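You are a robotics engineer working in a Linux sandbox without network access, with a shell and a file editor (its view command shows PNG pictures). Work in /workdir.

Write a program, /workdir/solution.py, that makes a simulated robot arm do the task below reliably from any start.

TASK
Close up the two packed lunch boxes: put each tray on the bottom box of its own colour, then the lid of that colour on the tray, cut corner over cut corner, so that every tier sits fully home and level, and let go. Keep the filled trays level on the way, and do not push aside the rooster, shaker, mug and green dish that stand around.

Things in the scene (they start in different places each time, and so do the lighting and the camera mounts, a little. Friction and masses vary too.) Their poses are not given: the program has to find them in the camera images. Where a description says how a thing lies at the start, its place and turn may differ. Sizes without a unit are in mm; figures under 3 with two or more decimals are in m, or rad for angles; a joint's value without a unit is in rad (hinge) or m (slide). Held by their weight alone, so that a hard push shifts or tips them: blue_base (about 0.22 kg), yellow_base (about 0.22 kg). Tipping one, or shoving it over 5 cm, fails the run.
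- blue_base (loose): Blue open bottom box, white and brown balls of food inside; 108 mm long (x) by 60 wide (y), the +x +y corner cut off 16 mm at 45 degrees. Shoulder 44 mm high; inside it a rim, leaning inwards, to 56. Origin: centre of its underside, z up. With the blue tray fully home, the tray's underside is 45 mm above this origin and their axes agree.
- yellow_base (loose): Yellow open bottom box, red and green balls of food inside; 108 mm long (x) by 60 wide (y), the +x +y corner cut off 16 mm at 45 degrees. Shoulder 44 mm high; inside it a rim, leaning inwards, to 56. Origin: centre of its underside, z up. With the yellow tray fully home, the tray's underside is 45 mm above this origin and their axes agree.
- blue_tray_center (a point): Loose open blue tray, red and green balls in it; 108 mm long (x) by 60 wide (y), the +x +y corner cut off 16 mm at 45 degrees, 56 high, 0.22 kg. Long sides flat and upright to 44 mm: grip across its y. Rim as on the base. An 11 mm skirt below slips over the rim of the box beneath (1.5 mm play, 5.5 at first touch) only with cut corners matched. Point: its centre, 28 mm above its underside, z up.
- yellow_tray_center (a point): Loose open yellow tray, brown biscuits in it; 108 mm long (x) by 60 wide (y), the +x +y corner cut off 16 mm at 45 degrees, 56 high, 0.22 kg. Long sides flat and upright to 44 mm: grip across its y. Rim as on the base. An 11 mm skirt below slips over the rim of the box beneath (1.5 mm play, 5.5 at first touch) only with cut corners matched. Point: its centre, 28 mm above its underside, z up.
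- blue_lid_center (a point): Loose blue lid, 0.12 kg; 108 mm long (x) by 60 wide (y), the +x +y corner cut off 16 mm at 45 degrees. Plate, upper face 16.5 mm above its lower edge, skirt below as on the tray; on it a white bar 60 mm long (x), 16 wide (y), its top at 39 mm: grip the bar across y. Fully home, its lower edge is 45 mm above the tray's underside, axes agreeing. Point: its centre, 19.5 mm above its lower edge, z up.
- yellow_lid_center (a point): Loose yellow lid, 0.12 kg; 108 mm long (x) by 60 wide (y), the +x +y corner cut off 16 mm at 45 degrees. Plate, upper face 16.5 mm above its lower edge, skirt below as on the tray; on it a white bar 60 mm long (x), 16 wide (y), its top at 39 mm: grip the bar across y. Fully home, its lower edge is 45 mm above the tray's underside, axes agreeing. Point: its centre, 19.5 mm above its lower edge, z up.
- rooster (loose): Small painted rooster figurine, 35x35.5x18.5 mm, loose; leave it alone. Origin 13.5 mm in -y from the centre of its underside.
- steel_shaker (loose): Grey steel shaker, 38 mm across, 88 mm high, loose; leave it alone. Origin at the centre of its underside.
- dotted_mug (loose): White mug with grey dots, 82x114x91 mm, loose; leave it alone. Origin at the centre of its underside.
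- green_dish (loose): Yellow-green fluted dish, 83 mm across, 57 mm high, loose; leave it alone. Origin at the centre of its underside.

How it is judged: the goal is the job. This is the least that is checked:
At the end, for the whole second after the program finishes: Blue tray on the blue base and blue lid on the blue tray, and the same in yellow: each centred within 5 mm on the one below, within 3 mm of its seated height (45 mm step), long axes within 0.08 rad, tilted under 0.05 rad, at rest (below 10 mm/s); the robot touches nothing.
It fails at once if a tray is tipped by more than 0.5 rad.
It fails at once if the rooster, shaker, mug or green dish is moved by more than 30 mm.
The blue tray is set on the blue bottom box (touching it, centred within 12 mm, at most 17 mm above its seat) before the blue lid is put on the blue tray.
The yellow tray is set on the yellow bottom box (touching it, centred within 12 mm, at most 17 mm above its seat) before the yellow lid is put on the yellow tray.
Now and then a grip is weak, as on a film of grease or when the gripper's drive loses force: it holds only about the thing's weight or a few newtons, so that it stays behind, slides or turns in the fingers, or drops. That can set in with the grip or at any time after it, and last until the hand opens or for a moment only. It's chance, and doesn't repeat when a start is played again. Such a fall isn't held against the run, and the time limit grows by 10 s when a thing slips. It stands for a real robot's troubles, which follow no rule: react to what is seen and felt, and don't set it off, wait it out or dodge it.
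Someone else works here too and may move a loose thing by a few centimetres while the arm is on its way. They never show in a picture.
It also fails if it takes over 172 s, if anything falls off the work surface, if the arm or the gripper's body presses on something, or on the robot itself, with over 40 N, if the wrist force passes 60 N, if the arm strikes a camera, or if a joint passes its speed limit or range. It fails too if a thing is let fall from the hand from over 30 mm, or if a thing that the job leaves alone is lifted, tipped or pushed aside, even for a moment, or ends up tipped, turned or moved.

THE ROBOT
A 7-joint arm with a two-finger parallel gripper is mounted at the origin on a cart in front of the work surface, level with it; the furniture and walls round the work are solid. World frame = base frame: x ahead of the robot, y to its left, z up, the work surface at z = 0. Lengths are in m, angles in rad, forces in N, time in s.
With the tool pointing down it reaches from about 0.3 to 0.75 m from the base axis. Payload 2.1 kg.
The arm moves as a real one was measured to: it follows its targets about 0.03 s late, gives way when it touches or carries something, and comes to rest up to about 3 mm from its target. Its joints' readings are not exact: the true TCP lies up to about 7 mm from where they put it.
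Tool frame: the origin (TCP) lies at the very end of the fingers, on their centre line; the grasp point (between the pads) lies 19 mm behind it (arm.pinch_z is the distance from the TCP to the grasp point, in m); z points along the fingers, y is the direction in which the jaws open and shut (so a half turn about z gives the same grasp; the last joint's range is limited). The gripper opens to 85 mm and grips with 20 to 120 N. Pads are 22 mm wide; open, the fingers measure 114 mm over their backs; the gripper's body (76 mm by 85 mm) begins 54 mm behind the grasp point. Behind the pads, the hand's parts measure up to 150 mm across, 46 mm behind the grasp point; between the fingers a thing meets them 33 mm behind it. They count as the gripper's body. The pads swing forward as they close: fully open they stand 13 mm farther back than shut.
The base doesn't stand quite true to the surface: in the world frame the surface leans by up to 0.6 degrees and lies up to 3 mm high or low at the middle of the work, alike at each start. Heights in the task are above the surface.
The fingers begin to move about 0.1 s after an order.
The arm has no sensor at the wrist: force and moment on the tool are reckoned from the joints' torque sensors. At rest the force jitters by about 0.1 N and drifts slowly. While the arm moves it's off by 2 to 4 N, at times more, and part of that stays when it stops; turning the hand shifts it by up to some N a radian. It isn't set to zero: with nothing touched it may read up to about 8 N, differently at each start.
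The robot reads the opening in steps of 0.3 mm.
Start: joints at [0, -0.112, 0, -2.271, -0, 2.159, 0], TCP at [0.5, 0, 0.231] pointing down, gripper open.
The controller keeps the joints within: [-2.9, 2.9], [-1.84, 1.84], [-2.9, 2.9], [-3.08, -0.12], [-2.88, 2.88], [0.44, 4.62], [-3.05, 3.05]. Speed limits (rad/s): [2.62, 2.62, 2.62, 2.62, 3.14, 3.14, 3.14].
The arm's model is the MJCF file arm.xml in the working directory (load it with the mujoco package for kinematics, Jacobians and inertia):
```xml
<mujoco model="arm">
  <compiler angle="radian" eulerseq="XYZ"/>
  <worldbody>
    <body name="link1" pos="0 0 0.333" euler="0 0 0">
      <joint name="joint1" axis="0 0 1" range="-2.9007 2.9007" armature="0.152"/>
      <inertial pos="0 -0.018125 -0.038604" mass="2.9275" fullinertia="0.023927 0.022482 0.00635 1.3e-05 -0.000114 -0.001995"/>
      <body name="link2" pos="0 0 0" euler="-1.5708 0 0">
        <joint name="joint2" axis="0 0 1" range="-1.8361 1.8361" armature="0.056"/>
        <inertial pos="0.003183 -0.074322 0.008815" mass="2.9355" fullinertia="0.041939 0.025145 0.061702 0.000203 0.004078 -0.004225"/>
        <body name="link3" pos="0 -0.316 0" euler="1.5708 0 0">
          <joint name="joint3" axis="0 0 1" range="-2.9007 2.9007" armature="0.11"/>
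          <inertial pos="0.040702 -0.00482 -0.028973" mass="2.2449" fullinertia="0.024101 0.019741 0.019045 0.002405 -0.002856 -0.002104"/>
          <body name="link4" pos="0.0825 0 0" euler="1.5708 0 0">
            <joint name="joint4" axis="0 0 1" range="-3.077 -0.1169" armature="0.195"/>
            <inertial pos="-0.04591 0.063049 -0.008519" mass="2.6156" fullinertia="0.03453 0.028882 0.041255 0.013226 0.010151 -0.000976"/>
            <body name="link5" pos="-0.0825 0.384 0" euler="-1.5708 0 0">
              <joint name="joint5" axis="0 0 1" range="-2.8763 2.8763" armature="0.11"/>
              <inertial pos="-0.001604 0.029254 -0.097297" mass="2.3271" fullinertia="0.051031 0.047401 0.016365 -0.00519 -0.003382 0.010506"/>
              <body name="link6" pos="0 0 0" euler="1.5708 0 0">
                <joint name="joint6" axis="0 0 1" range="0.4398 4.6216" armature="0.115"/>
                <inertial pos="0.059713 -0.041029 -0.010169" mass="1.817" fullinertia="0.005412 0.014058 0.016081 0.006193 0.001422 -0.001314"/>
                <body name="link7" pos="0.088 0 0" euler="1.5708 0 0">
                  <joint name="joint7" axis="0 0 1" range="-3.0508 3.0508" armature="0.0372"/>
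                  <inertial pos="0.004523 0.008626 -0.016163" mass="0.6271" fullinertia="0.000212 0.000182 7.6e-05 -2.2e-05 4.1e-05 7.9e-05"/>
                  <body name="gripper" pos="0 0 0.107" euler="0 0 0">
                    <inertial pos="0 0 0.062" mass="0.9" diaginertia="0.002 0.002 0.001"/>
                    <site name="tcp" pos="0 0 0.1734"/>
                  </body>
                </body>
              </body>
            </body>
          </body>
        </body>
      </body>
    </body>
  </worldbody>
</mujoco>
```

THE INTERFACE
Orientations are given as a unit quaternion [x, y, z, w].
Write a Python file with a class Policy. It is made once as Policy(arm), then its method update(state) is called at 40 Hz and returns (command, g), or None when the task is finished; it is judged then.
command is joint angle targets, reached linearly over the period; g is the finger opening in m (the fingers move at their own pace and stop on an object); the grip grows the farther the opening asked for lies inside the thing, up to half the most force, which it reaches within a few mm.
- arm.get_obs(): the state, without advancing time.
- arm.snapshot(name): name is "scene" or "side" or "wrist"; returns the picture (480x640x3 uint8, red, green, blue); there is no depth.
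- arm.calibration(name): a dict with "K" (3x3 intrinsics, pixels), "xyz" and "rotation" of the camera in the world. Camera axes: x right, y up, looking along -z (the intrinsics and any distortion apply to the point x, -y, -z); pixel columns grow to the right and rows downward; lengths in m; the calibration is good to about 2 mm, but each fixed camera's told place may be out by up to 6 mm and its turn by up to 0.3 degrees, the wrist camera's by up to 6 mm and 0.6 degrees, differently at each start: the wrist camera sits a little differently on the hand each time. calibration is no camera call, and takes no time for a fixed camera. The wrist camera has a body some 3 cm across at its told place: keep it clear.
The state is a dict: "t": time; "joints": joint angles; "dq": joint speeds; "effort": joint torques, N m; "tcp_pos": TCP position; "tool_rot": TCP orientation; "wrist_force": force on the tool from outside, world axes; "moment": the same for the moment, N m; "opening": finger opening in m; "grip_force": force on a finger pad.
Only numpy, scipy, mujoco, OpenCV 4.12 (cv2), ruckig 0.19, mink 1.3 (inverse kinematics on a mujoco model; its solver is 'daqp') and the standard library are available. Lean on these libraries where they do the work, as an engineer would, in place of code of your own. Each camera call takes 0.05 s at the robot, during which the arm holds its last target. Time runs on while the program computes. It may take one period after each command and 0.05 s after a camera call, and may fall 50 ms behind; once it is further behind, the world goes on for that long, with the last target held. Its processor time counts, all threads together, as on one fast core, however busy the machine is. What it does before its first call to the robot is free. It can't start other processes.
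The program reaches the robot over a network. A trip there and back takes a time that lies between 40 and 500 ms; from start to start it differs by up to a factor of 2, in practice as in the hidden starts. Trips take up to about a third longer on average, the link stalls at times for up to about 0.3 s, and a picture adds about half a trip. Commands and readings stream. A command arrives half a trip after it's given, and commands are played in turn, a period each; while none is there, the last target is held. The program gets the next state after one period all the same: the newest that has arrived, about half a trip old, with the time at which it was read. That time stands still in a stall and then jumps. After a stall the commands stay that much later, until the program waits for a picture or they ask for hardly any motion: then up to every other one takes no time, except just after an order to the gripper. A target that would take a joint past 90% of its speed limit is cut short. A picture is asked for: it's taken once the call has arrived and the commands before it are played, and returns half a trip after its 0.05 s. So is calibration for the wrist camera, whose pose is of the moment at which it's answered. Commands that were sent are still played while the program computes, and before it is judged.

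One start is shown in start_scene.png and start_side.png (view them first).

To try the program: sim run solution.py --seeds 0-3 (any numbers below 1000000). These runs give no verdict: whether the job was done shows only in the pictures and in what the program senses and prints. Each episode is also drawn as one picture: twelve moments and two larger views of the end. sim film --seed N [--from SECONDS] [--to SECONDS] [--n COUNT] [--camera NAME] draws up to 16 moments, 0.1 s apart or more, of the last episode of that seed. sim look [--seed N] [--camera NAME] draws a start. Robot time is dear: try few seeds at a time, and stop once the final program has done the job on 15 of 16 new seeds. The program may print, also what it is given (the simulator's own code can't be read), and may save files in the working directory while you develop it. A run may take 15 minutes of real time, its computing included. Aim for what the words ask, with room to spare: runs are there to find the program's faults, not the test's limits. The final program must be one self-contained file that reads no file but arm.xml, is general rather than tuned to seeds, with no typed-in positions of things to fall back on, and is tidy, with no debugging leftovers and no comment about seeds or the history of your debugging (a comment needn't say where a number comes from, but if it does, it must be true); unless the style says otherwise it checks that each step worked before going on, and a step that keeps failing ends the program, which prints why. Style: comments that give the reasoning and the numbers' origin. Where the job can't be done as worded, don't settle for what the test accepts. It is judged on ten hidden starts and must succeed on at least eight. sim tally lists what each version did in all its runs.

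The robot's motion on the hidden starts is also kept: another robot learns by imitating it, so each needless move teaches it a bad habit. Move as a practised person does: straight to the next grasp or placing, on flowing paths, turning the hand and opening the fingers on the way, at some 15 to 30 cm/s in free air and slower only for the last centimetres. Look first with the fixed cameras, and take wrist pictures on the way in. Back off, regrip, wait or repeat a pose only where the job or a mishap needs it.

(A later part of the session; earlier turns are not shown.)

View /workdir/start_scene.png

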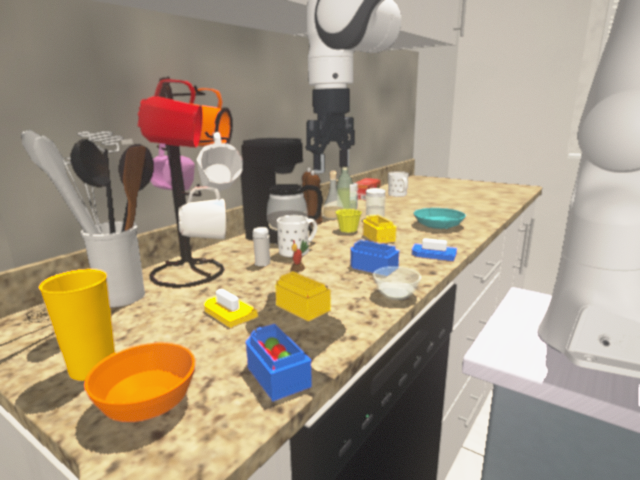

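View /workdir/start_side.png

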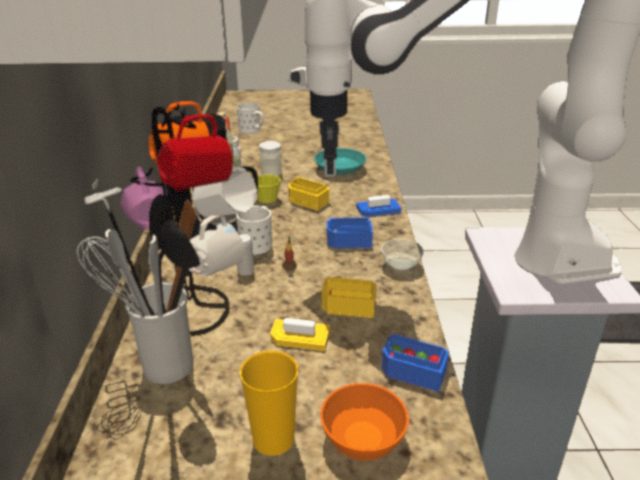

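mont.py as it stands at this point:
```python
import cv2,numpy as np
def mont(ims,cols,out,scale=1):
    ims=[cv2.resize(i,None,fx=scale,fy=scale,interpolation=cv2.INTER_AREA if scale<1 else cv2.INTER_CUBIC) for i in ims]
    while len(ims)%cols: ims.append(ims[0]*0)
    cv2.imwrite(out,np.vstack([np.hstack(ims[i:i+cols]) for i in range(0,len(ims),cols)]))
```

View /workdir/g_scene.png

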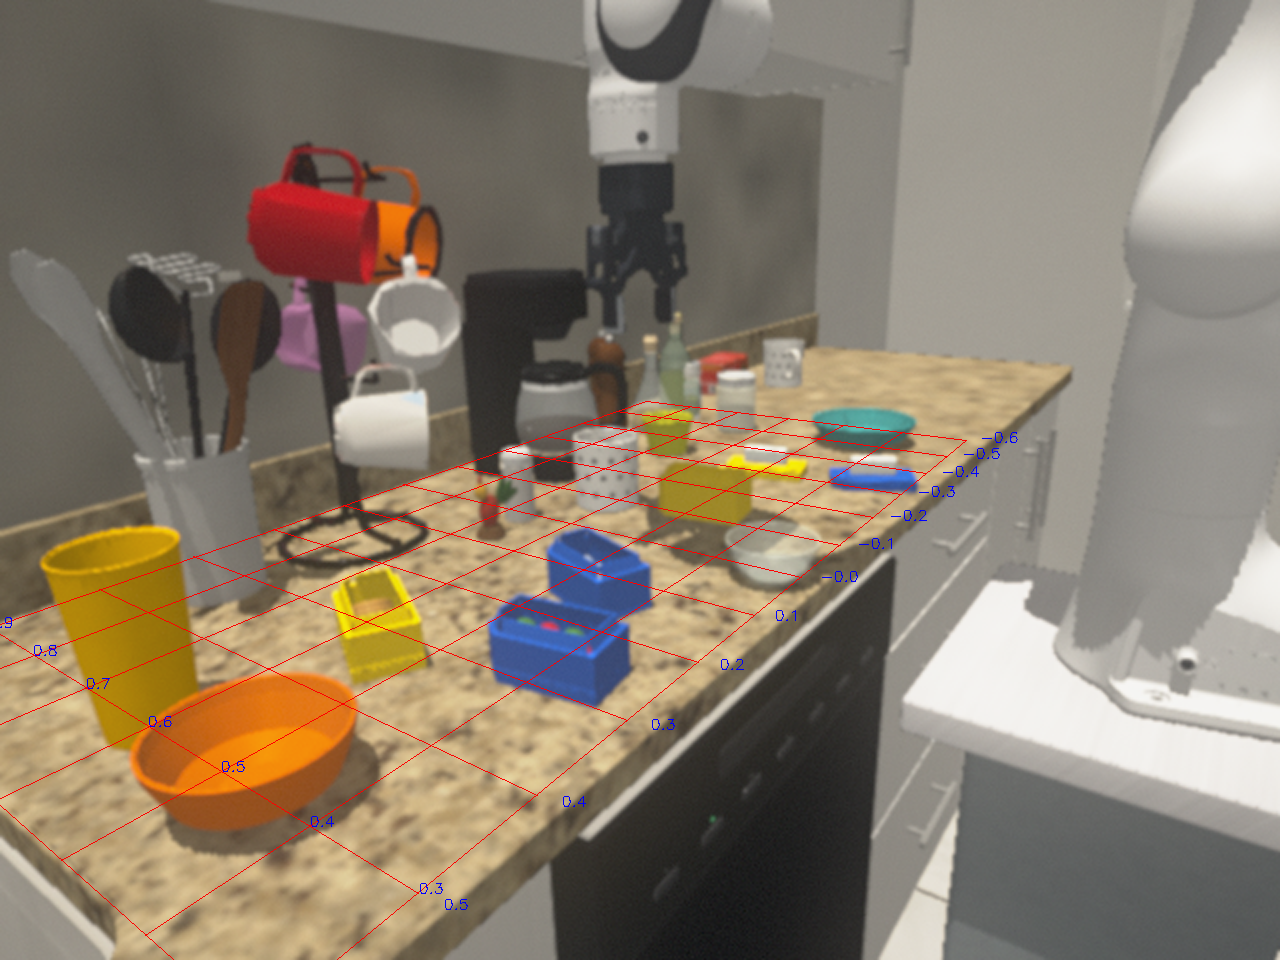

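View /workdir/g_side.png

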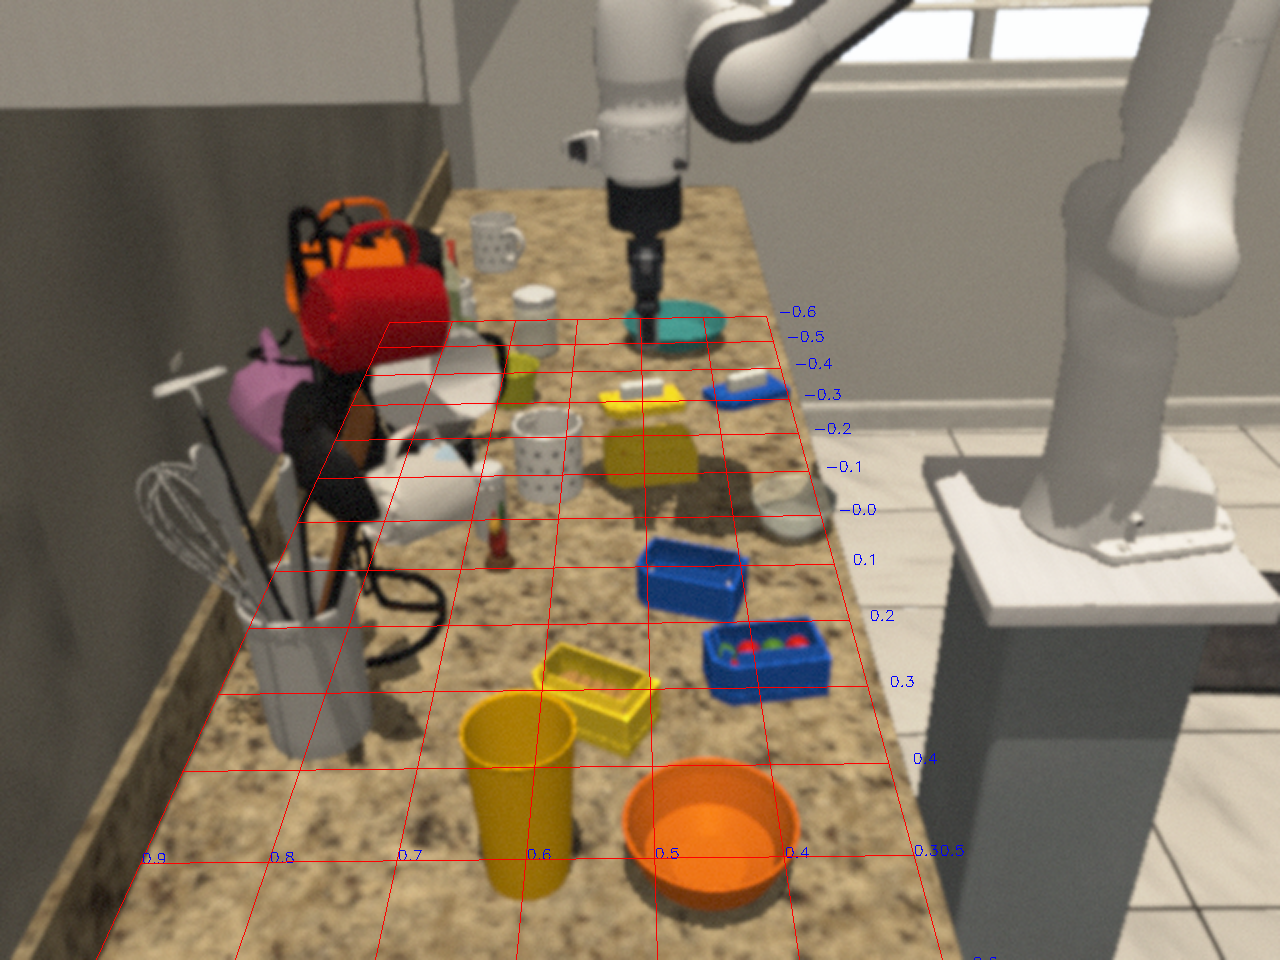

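```bash
cd /workdir; cat > t2.py <<'E'
import cv2,numpy as np
from mont import mont
def feats(bgr):
    f=bgr.astype(np.float32); b,g,r=cv2.split(f)
    blue=(b-r)/(b+r+20)
    yel=(g-b-1.2*np.abs(r-g-0.1*g))/(g+10)
    return blue,yel
for cam in ('wrist','side'):
    ims=[]
    for s in (0,2,5,8,10,11,13,23):
        im=cv2.imread(f'looks/{cam}_{s}.png'); bl,y=feats(im)
        ims+= [im, cv2.applyColorMap(np.clip(y*255,0,255).astype(np.uint8),cv2.COLORMAP_TURBO)]
    mont(ims,4,f'm_{cam}.png',.75)
mont([cv2.imread(f'looks/wrist_{s}.png')[280:480,80:560] for s in (0,2,5,8,10,11)],2,'m3.png',2)
E
python t2.py
```

View /workdir/m_wrist.png

View /workdir/m_side.png

View /workdir/m3.png

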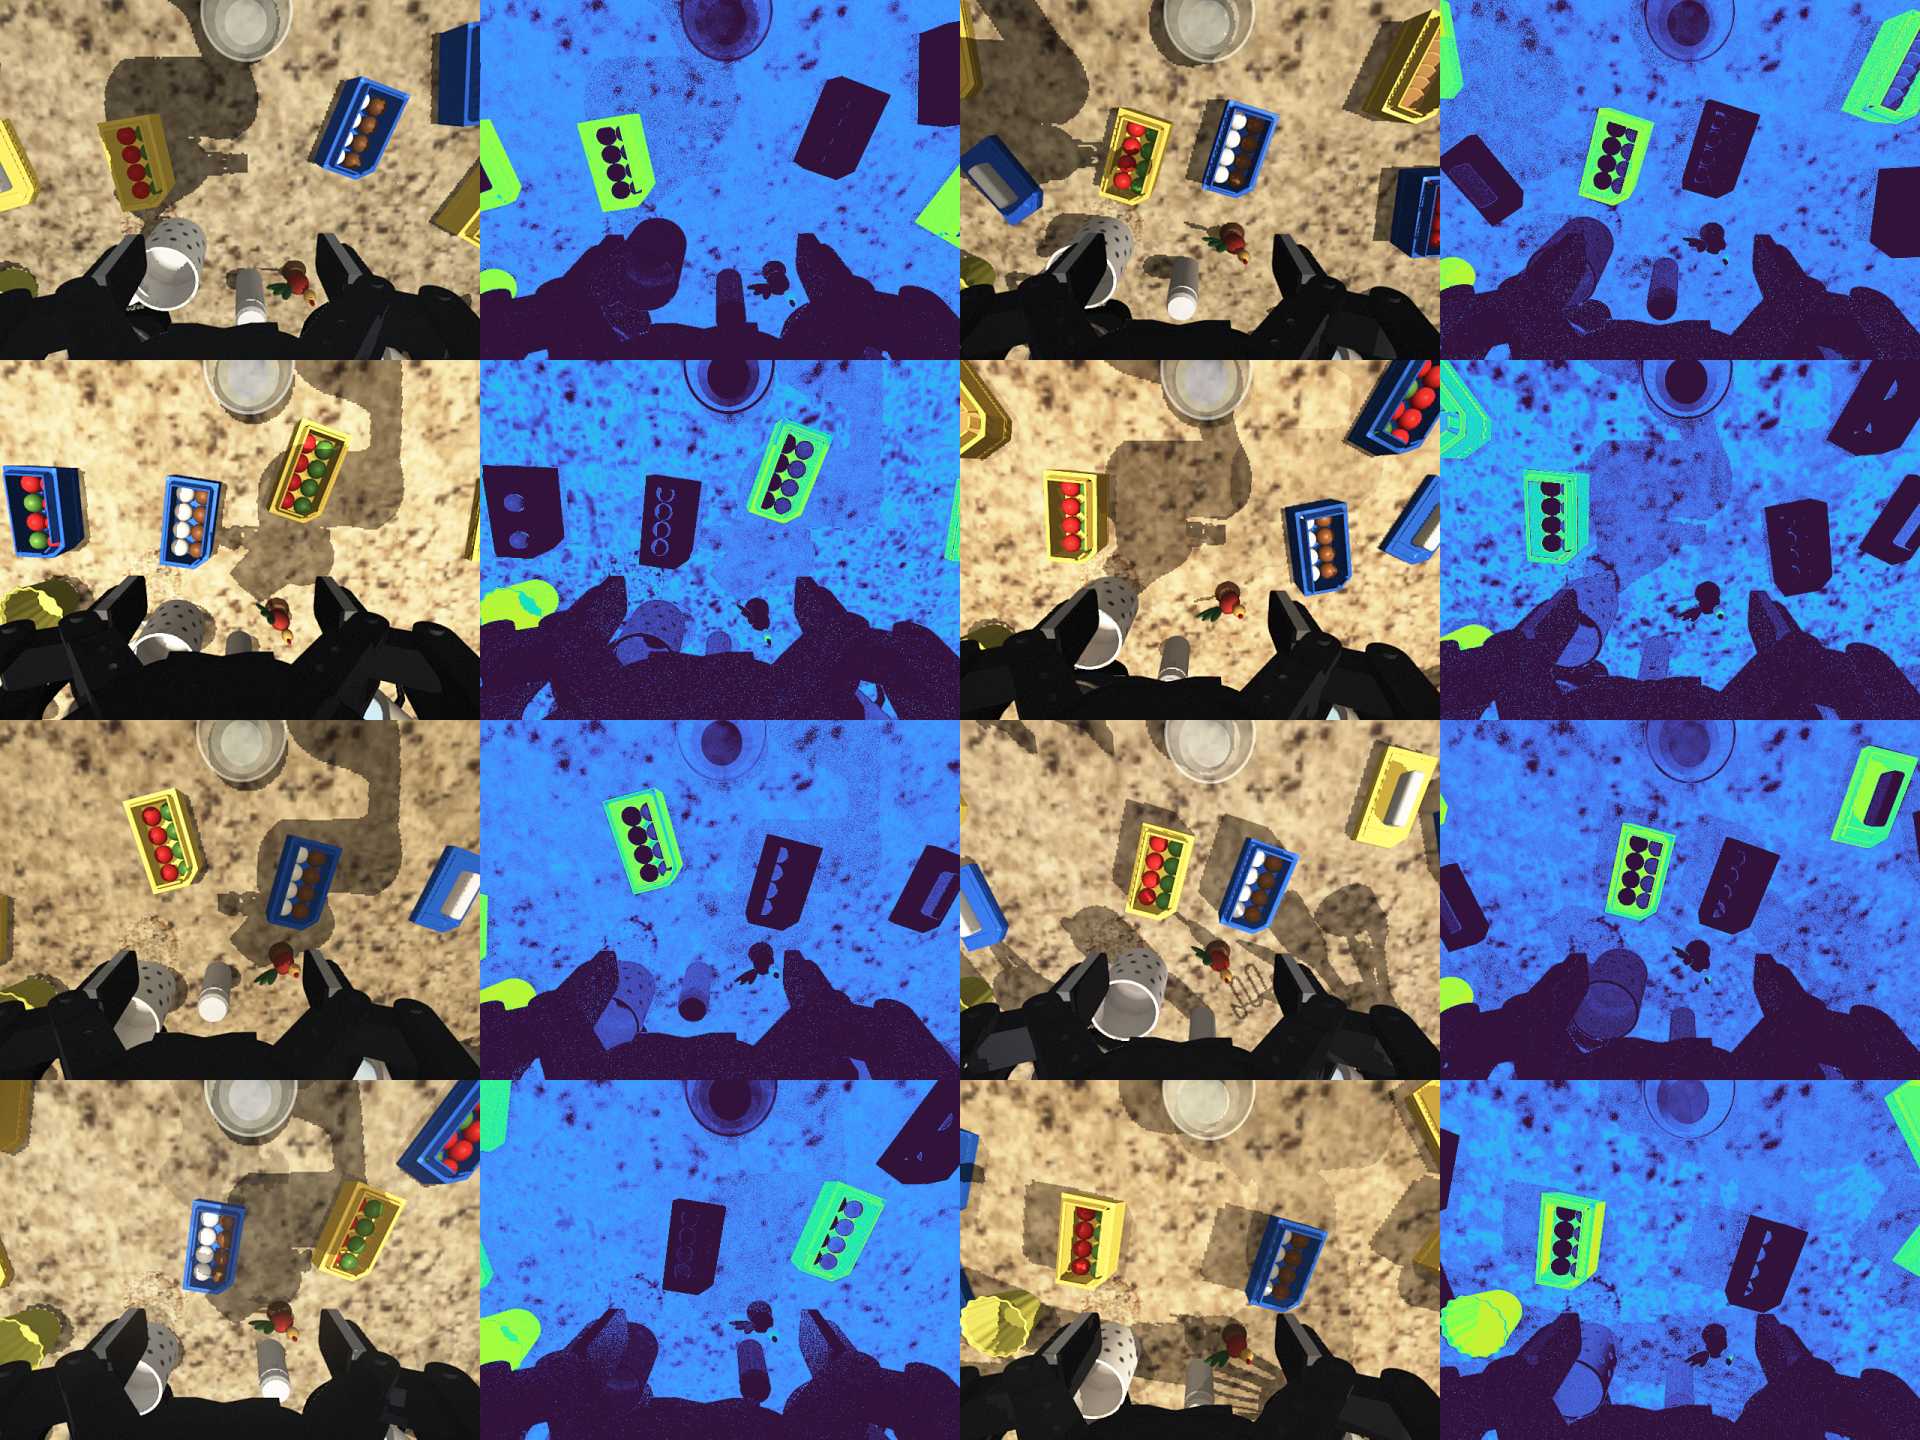

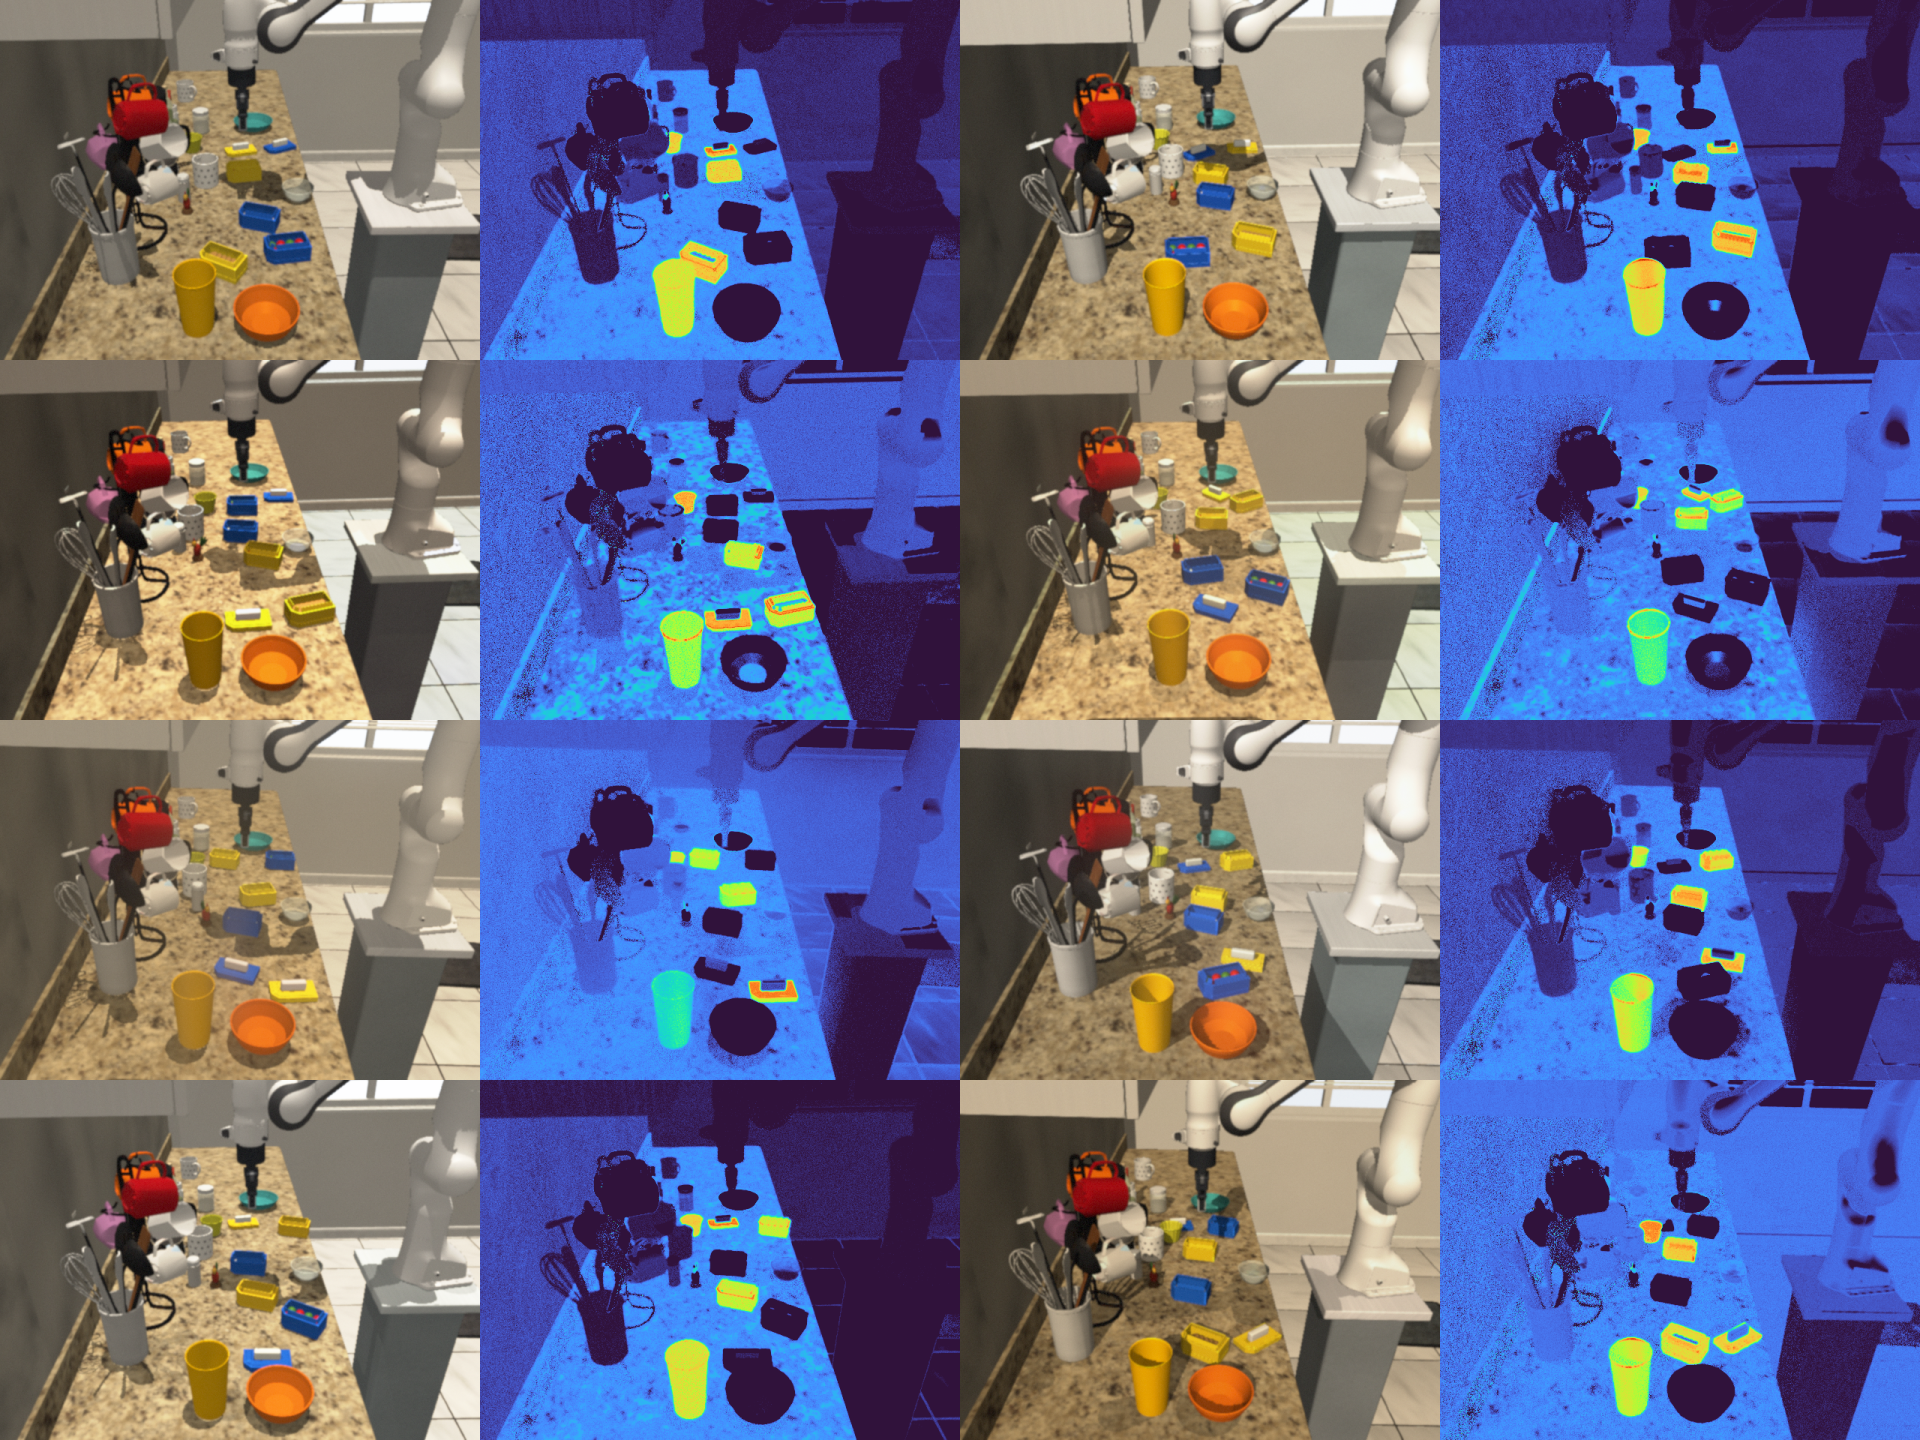

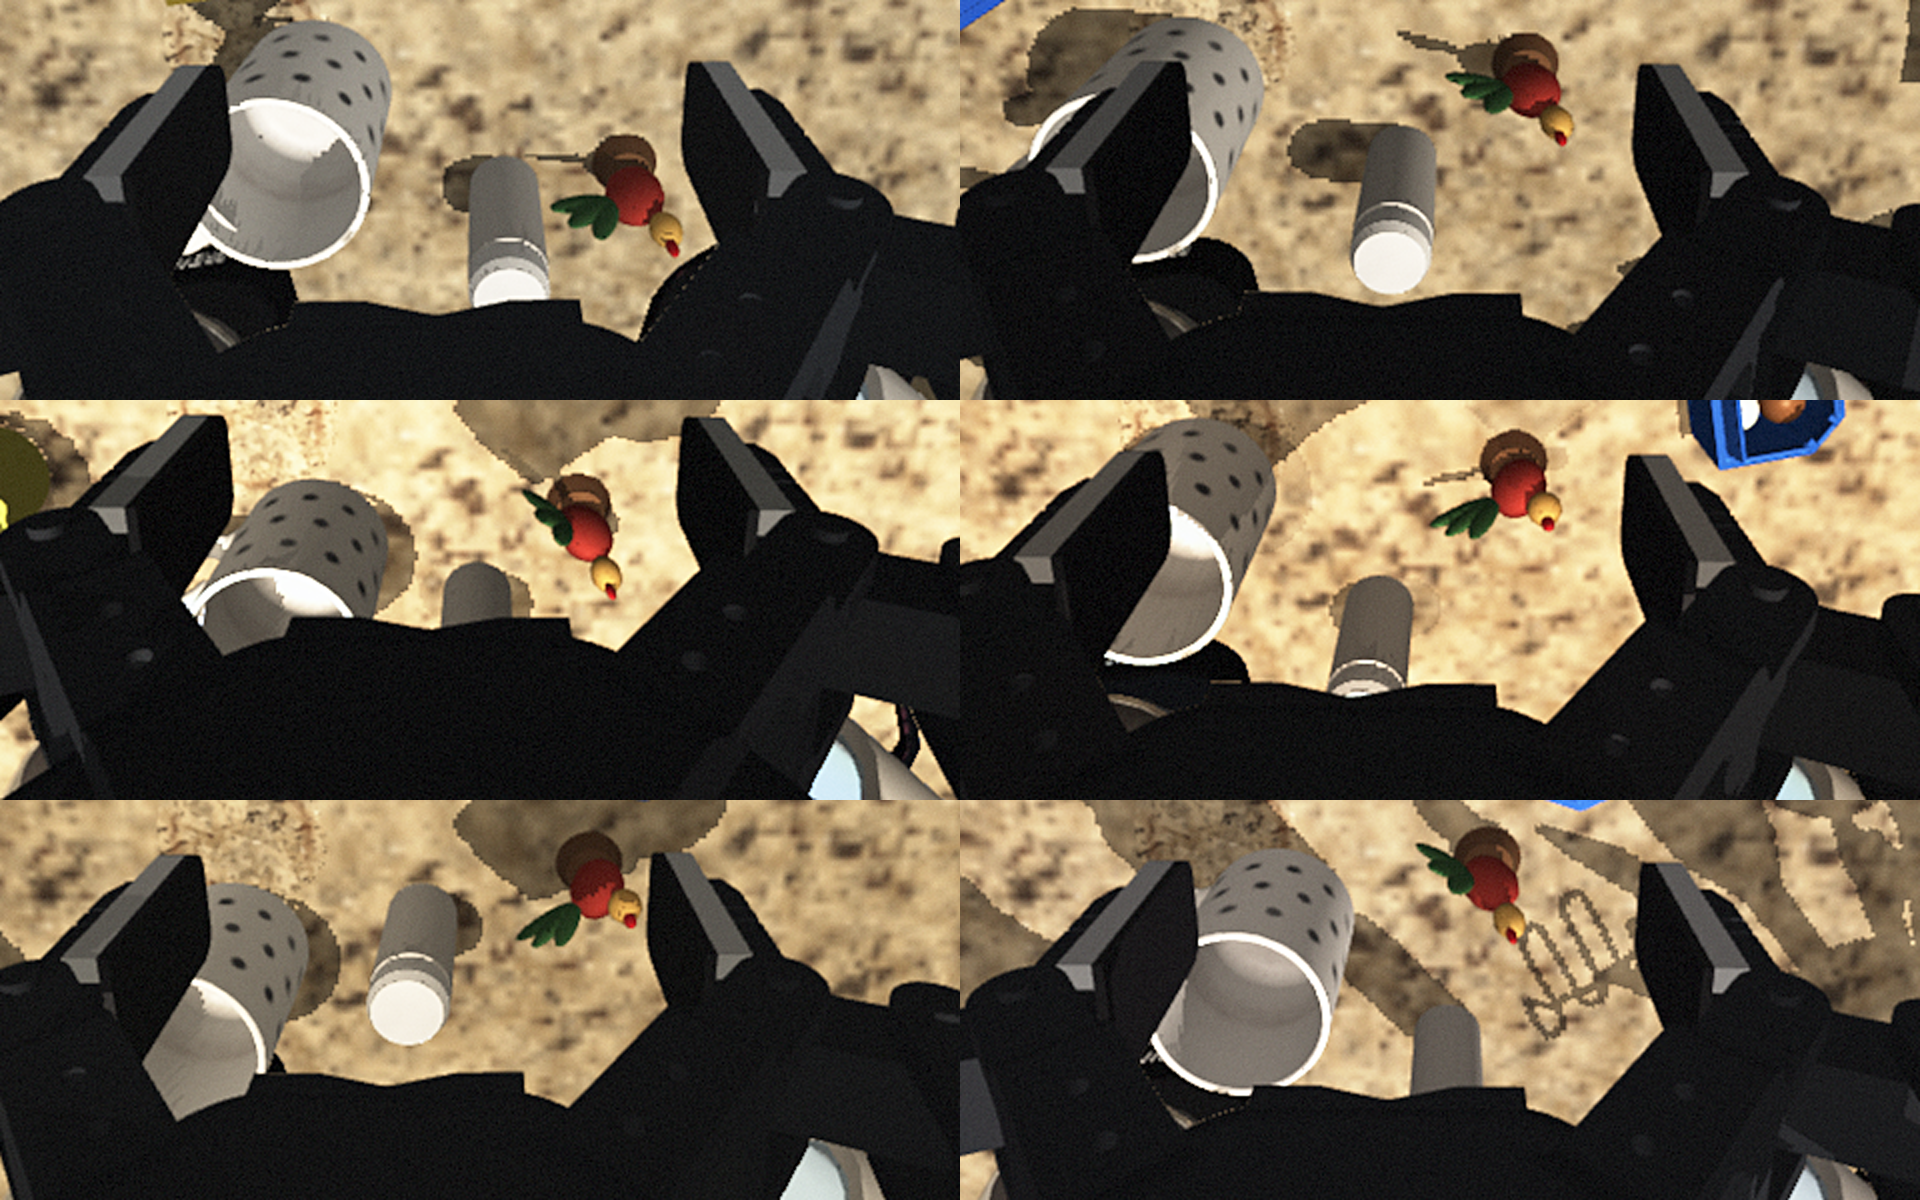

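```bash
cd /workdir; for s in $(seq 24 47); do for c in wrist; do p=$(sim look --seed $s --camera $c | awk '{print $2}'); mv $p looks/${c}_$s.png; done; done
cat > t3.py <<'E'
import cv2,numpy as np
np.set_printoptions(precision=2,suppress=True,linewidth=200)
def F(bgr):
    b,g,r=cv2.split(bgr.astype(np.float32))
    return dict(a=(g-b-1.2*np.abs(r-1.1*g))/(g+10), b=(g-b-.7*np.abs(r-g))/(g+10), c=(np.minimum(g,r)-b-np.maximum(r-1.1*g,0)-2*np.maximum(g-r,0))/(g+10)),(b-np.maximum(r,g))/(b+20)
for s in range(0,48):
    im=cv2.imread(f'looks/wrist_{s}.png'); f,bl=F(im)
    m=(cv2.GaussianBlur(f['a'],(0,0),1.5)>.33).astype(np.uint8); m[:,:110]=0;m[:,530:]=0;m[320:]=0
    n,l,st,_=cv2.connectedComponentsWithStats(m); k=1+st[1:,4].argmax()
    h=np.zeros_like(m); cv2.fillConvexPoly(h,cv2.convexHull(cv2.findNonZero((l==k).astype(np.uint8))),1)
    d=cv2.distanceTransform(h,2,3); ins=(d>2)&(d<6); o=cv2.distanceTransform(1-h,2,3); out=(o>3)&(o<60)
    print(s,*[f"{k}: {np.percentile(v[out],[50,98])} {np.percentile(v[ins],[5,50])}" for k,v in f.items()],'blue',np.percentile(bl[bl>.15],[5,50]),'blk',im[460:,280:340].reshape(-1,3).mean(0), np.percentile(bl[460:,280:340],99).round(2))
E
python t3.py
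```

```text
0 a: [0.17 0.23] [0.43 0.48] b: [0.13 0.17] [0.42 0.45] c: [0.18 0.23] [0.46 0.49] blue [0.2  0.43] blk [21.01 19.37 18.37] 0.16
1 a: [0.16 0.22] [0.31 0.38] b: [0.14 0.17] [0.34 0.4 ] c: [0.17 0.23] [0.35 0.42] blue [0.24 0.36] blk [18.46 17.5  17.47] 0.14
2 a: [0.17 0.22] [0.37 0.44] b: [0.13 0.17] [0.39 0.46] c: [0.18 0.22] [0.4 0.5] blue [0.19 0.42] blk [14.67 13.54 13.79] 0.18
3 a: [0.17 0.23] [0.34 0.39] b: [0.14 0.18] [0.37 0.4 ] c: [0.19 0.24] [0.38 0.42] blue [0.27 0.41] blk [22.36 20.55 21.1 ] 0.13
4 a: [0.17 0.23] [0.33 0.4 ] b: [0.14 0.18] [0.35 0.49] c: [0.19 0.24] [0.36 0.48] blue [0.2  0.38] blk [14.2  13.43 13.77] 0.16
5 a: [0.17 0.25] [0.29 0.42] b: [0.15 0.2 ] [0.35 0.43] c: [0.19 0.25] [0.35 0.45] blue [0.17 0.38] blk [13.54 12.89 12.68] 0.18
6 a: [0.18 0.23] [0.27 0.43] b: [0.14 0.18] [0.33 0.54] c: [0.19 0.23] [0.32 0.51] blue [0.17 0.42] blk [11.61 10.59 10.21] 0.22
7 a: [0.16 0.22] [0.32 0.4 ] b: [0.13 0.17] [0.35 0.43] c: [0.18 0.22] [0.36 0.46] blue [0.18 0.44] blk [12.41 11.77 11.55] 0.19
8 a: [0.17 0.31] [0.18 0.35] b: [0.16 0.35] [0.28 0.46] c: [0.2  0.35] [0.25 0.45] blue [0.24 0.4 ] blk [15.13 14.64 14.49] 0.14
9 a: [0.17 0.3 ] [0.09 0.43] b: [0.14 0.3 ] [0.08 0.53] c: [0.19 0.32] [0.12 0.53] blue [0.16 0.36] blk [15.92 16.26 16.64] 0.11
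10 a: [0.18 0.22] [0.31 0.4 ] b: [0.15 0.18] [0.4  0.46] c: [0.19 0.23] [0.41 0.48] blue [0.22 0.42] blk [17.92 17.52 17.41] 0.12
11 a: [0.14 0.21] [0.31 0.39] b: [0.12 0.15] [0.43 0.46] c: [0.16 0.21] [0.43 0.48] blue [0.2  0.44] blk [20.14 18.79 18.54] 0.15
12 a: [0.17 0.22] [0.28 0.41] b: [0.13 0.17] [0.39 0.44] c: [0.18 0.23] [0.39 0.46] blue [0.21 0.43] blk [16.24 15.38 14.87] 0.15
13 a: [0.18 0.23] [0.28 0.36] b: [0.14 0.17] [0.34 0.4 ] c: [0.19 0.23] [0.35 0.41] blue [0.27 0.4 ] blk [20.95 20.34 19.93] 0.11
14 a: [0.15 0.37] [0.27 0.33] b: [0.13 0.39] [0.31 0.36] c: [0.16 0.4 ] [0.31 0.37] blue [0.23 0.38] blk [21.46 22.42 24.5 ] 0.05
15 a: [0.18 0.23] [0.21 0.38] b: [0.14 0.18] [0.26 0.49] c: [0.19 0.23] [0.25 0.47] blue [0.21 0.41] blk [13.38 14.93 16.71] 0.06
16 a: [0.18 0.23] [0.32 0.4 ] b: [0.14 0.18] [0.34 0.5 ] c: [0.19 0.24] [0.35 0.48] blue [0.27 0.42] blk [24.3  28.09 30.55] -0.02
17 a: [0.18 0.25] [0.34 0.42] b: [0.15 0.19] [0.36 0.46] c: [0.19 0.25] [0.38 0.48] blue [0.21 0.39] blk [16.76 16.58 15.91] 0.14
18 a: [0.18 0.23] [0.32 0.39] b: [0.14 0.17] [0.36 0.45] c: [0.19 0.23] [0.37 0.46] blue [0.21 0.39] blk [16.64 16.39 16.57] 0.11
19 a: [0.17 0.23] [0.27 0.36] b: [0.14 0.18] [0.32 0.39] c: [0.19 0.23] [0.31 0.4 ] blue [0.21 0.39] blk [20.22 19.48 18.55] 0.13
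20 a: [0.17 0.22] [0.37 0.46] b: [0.14 0.17] [0.39 0.48] c: [0.18 0.23] [0.41 0.5 ] blue [0.29 0.44] blk [23.57 23.43 23.46] 0.09
21 a: [0.18 0.31] [0.29 0.35] b: [0.14 0.35] [0.39 0.46] c: [0.19 0.35] [0.39 0.46] blue [0.2  0.39] blk [14.92 14.15 13.92] 0.16
22 a: [0.17 0.23] [0.33 0.42] b: [0.14 0.18] [0.37 0.52] c: [0.18 0.23] [0.38 0.51] blue [0.18 0.42] blk [11.99 11.48 10.82] 0.18
23 a: [0.17 0.54] [0.31 0.44] b: [0.15 0.5 ] [0.39 0.49] c: [0.19 0.56] [0.39 0.52] blue [0.23 0.4 ] blk [19.72 19.02 18.99] 0.14
24 a: [0.18 0.22] [0.34 0.42] b: [0.14 0.17] [0.36 0.52] c: [0.19 0.23] [0.39 0.5 ] blue [0.16 0.38] blk [10.18  9.55  9.22] 0.22
25 a: [0.17 0.23] [0.32 0.45] b: [0.14 0.18] [0.36 0.45] c: [0.19 0.23] [0.36 0.49] blue [0.26 0.42] blk [15.47 14.57 14.65] 0.16
26 a: [0.17 0.49] [-3.19  0.49] b: [0.13 0.47] [-1.87  0.47] c: [0.18 0.51] [-2.64  0.52] blue [0.16 0.43] blk [16.85 15.26 14.87] 0.17
27 a: [0.16 0.22] [0.32 0.41] b: [0.12 0.16] [0.37 0.44] c: [0.17 0.22] [0.38 0.46] blue [0.16 0.44] blk [17.75 16.37 15.91] 0.15
28 a: [0.17 0.36] [-1.24  0.37] b: [0.13 0.39] [-0.6  0.4] c: [0.18 0.41] [-0.96  0.42] blue [0.18 0.44] blk [18.99 16.78 16.68] 0.19
29 a: [0.17 0.46] [0.29 0.39] b: [0.14 0.47] [0.33 0.41] c: [0.19 0.51] [0.33 0.42] blue [0.17 0.42] blk [15.26 14.84 14.79] 0.15
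30 a: [0.19 0.23] [0.3  0.43] b: [0.14 0.17] [0.39 0.45] c: [0.2  0.23] [0.4  0.47] blue [0.17 0.43] blk [18.67 17.05 16.35] 0.17
31 a: [0.18 0.24] [-0.03  0.37] b: [0.14 0.19] [0.03 0.44] c: [0.19 0.24] [0.03 0.45] blue [0.17 0.39] blk [13.16 12.07 12.06] 0.19
32 a: [0.18 0.23] [0.34 0.48] b: [0.14 0.18] [0.36 0.47] c: [0.19 0.23] [0.38 0.5 ] blue [0.17 0.42] blk [13.45 12.32 11.99] 0.19
33 a: [0.19 0.47] [0.38 0.45] b: [0.13 0.46] [0.41 0.46] c: [0.19 0.49] [0.44 0.49] blue [0.16 0.44] blk [14.24 12.81 12.89] 0.18
34 a: [0.19 0.25] [0.32 0.42] b: [0.15 0.19] [0.37 0.47] c: [0.2  0.25] [0.39 0.49] blue [0.23 0.43] blk [15.35 14.91 14.99] 0.14
35 a: [0.16 0.22] [0.3  0.39] b: [0.13 0.17] [0.35 0.47] c: [0.18 0.23] [0.36 0.47] blue [0.19 0.42] blk [14.02 12.67 12.77] 0.19
36 a: [0.18 0.25] [0.31 0.38] b: [0.15 0.19] [0.34 0.49] c: [0.19 0.25] [0.35 0.48] blue [0.19 0.42] blk [15.17 13.9  13.82] 0.19
37 a: [0.18 0.22] [0.38 0.44] b: [0.14 0.17] [0.42 0.52] c: [0.19 0.23] [0.45 0.51] blue [0.17 0.42] blk [12.46 11.8  11.29] 0.18
38 a: [0.18 0.24] [0.28 0.38] b: [0.15 0.19] [0.29 0.39] c: [0.2  0.24] [0.31 0.42] blue [0.19 0.34] blk [15.11 14.61 14.13] 0.15
39 a: [0.17 0.23] [-0.06  0.37] b: [0.14 0.17] [0.   0.47] c: [0.18 0.23] [0.   0.45] blue [0.18 0.43] blk [13.96 12.76 12.86] 0.19
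40 a: [0.18 0.23] [0.24 0.43] b: [0.14 0.18] [0.35 0.45] c: [0.19 0.23] [0.35 0.47] blue [0.24 0.42] blk [18.24 17.51 17.09] 0.13
41 a: [0.17 0.23] [0.28 0.41] b: [0.14 0.17] [0.39 0.43] c: [0.19 0.23] [0.39 0.46] blue [0.19 0.41] blk [21.63 20.1  19.18] 0.15
42 a: [0.18 0.22] [0.31 0.4 ] b: [0.14 0.17] [0.34 0.45] c: [0.19 0.23] [0.36 0.46] blue [0.22 0.4 ] blk [22.31 23.14 23.59] 0.07
43 a: [0.17 0.46] [0.25 0.36] b: [0.15 0.55] [0.31 0.39] c: [0.19 0.56] [0.3 0.4] blue [0.19 0.4 ] blk [13.1  12.38 13.01] 0.16
44 a: [0.15 0.2 ] [0.32 0.45] b: [0.13 0.16] [0.36 0.49] c: [0.17 0.21] [0.36 0.53] blue [0.26 0.42] blk [14.95 14.47 14.08] 0.17
45 a: [0.18 0.22] [0.38 0.44] b: [0.14 0.17] [0.4  0.44] c: [0.19 0.23] [0.42 0.47] blue [0.23 0.44] blk [19.11 18.45 17.34] 0.14
46 a: [0.17 0.23] [0.18 0.36] b: [0.14 0.18] [0.2  0.46] c: [0.19 0.24] [0.21 0.45] blue [0.22 0.42] blk [14.25 14.05 15.15] 0.14
47 a: [0.15 0.21] [0.29 0.43] b: [0.13 0.17] [0.39 0.44] c: [0.17 0.22] [0.4  0.47] blue [0.21 0.43] blk [21.92 20.11 19.95] 0.15
```

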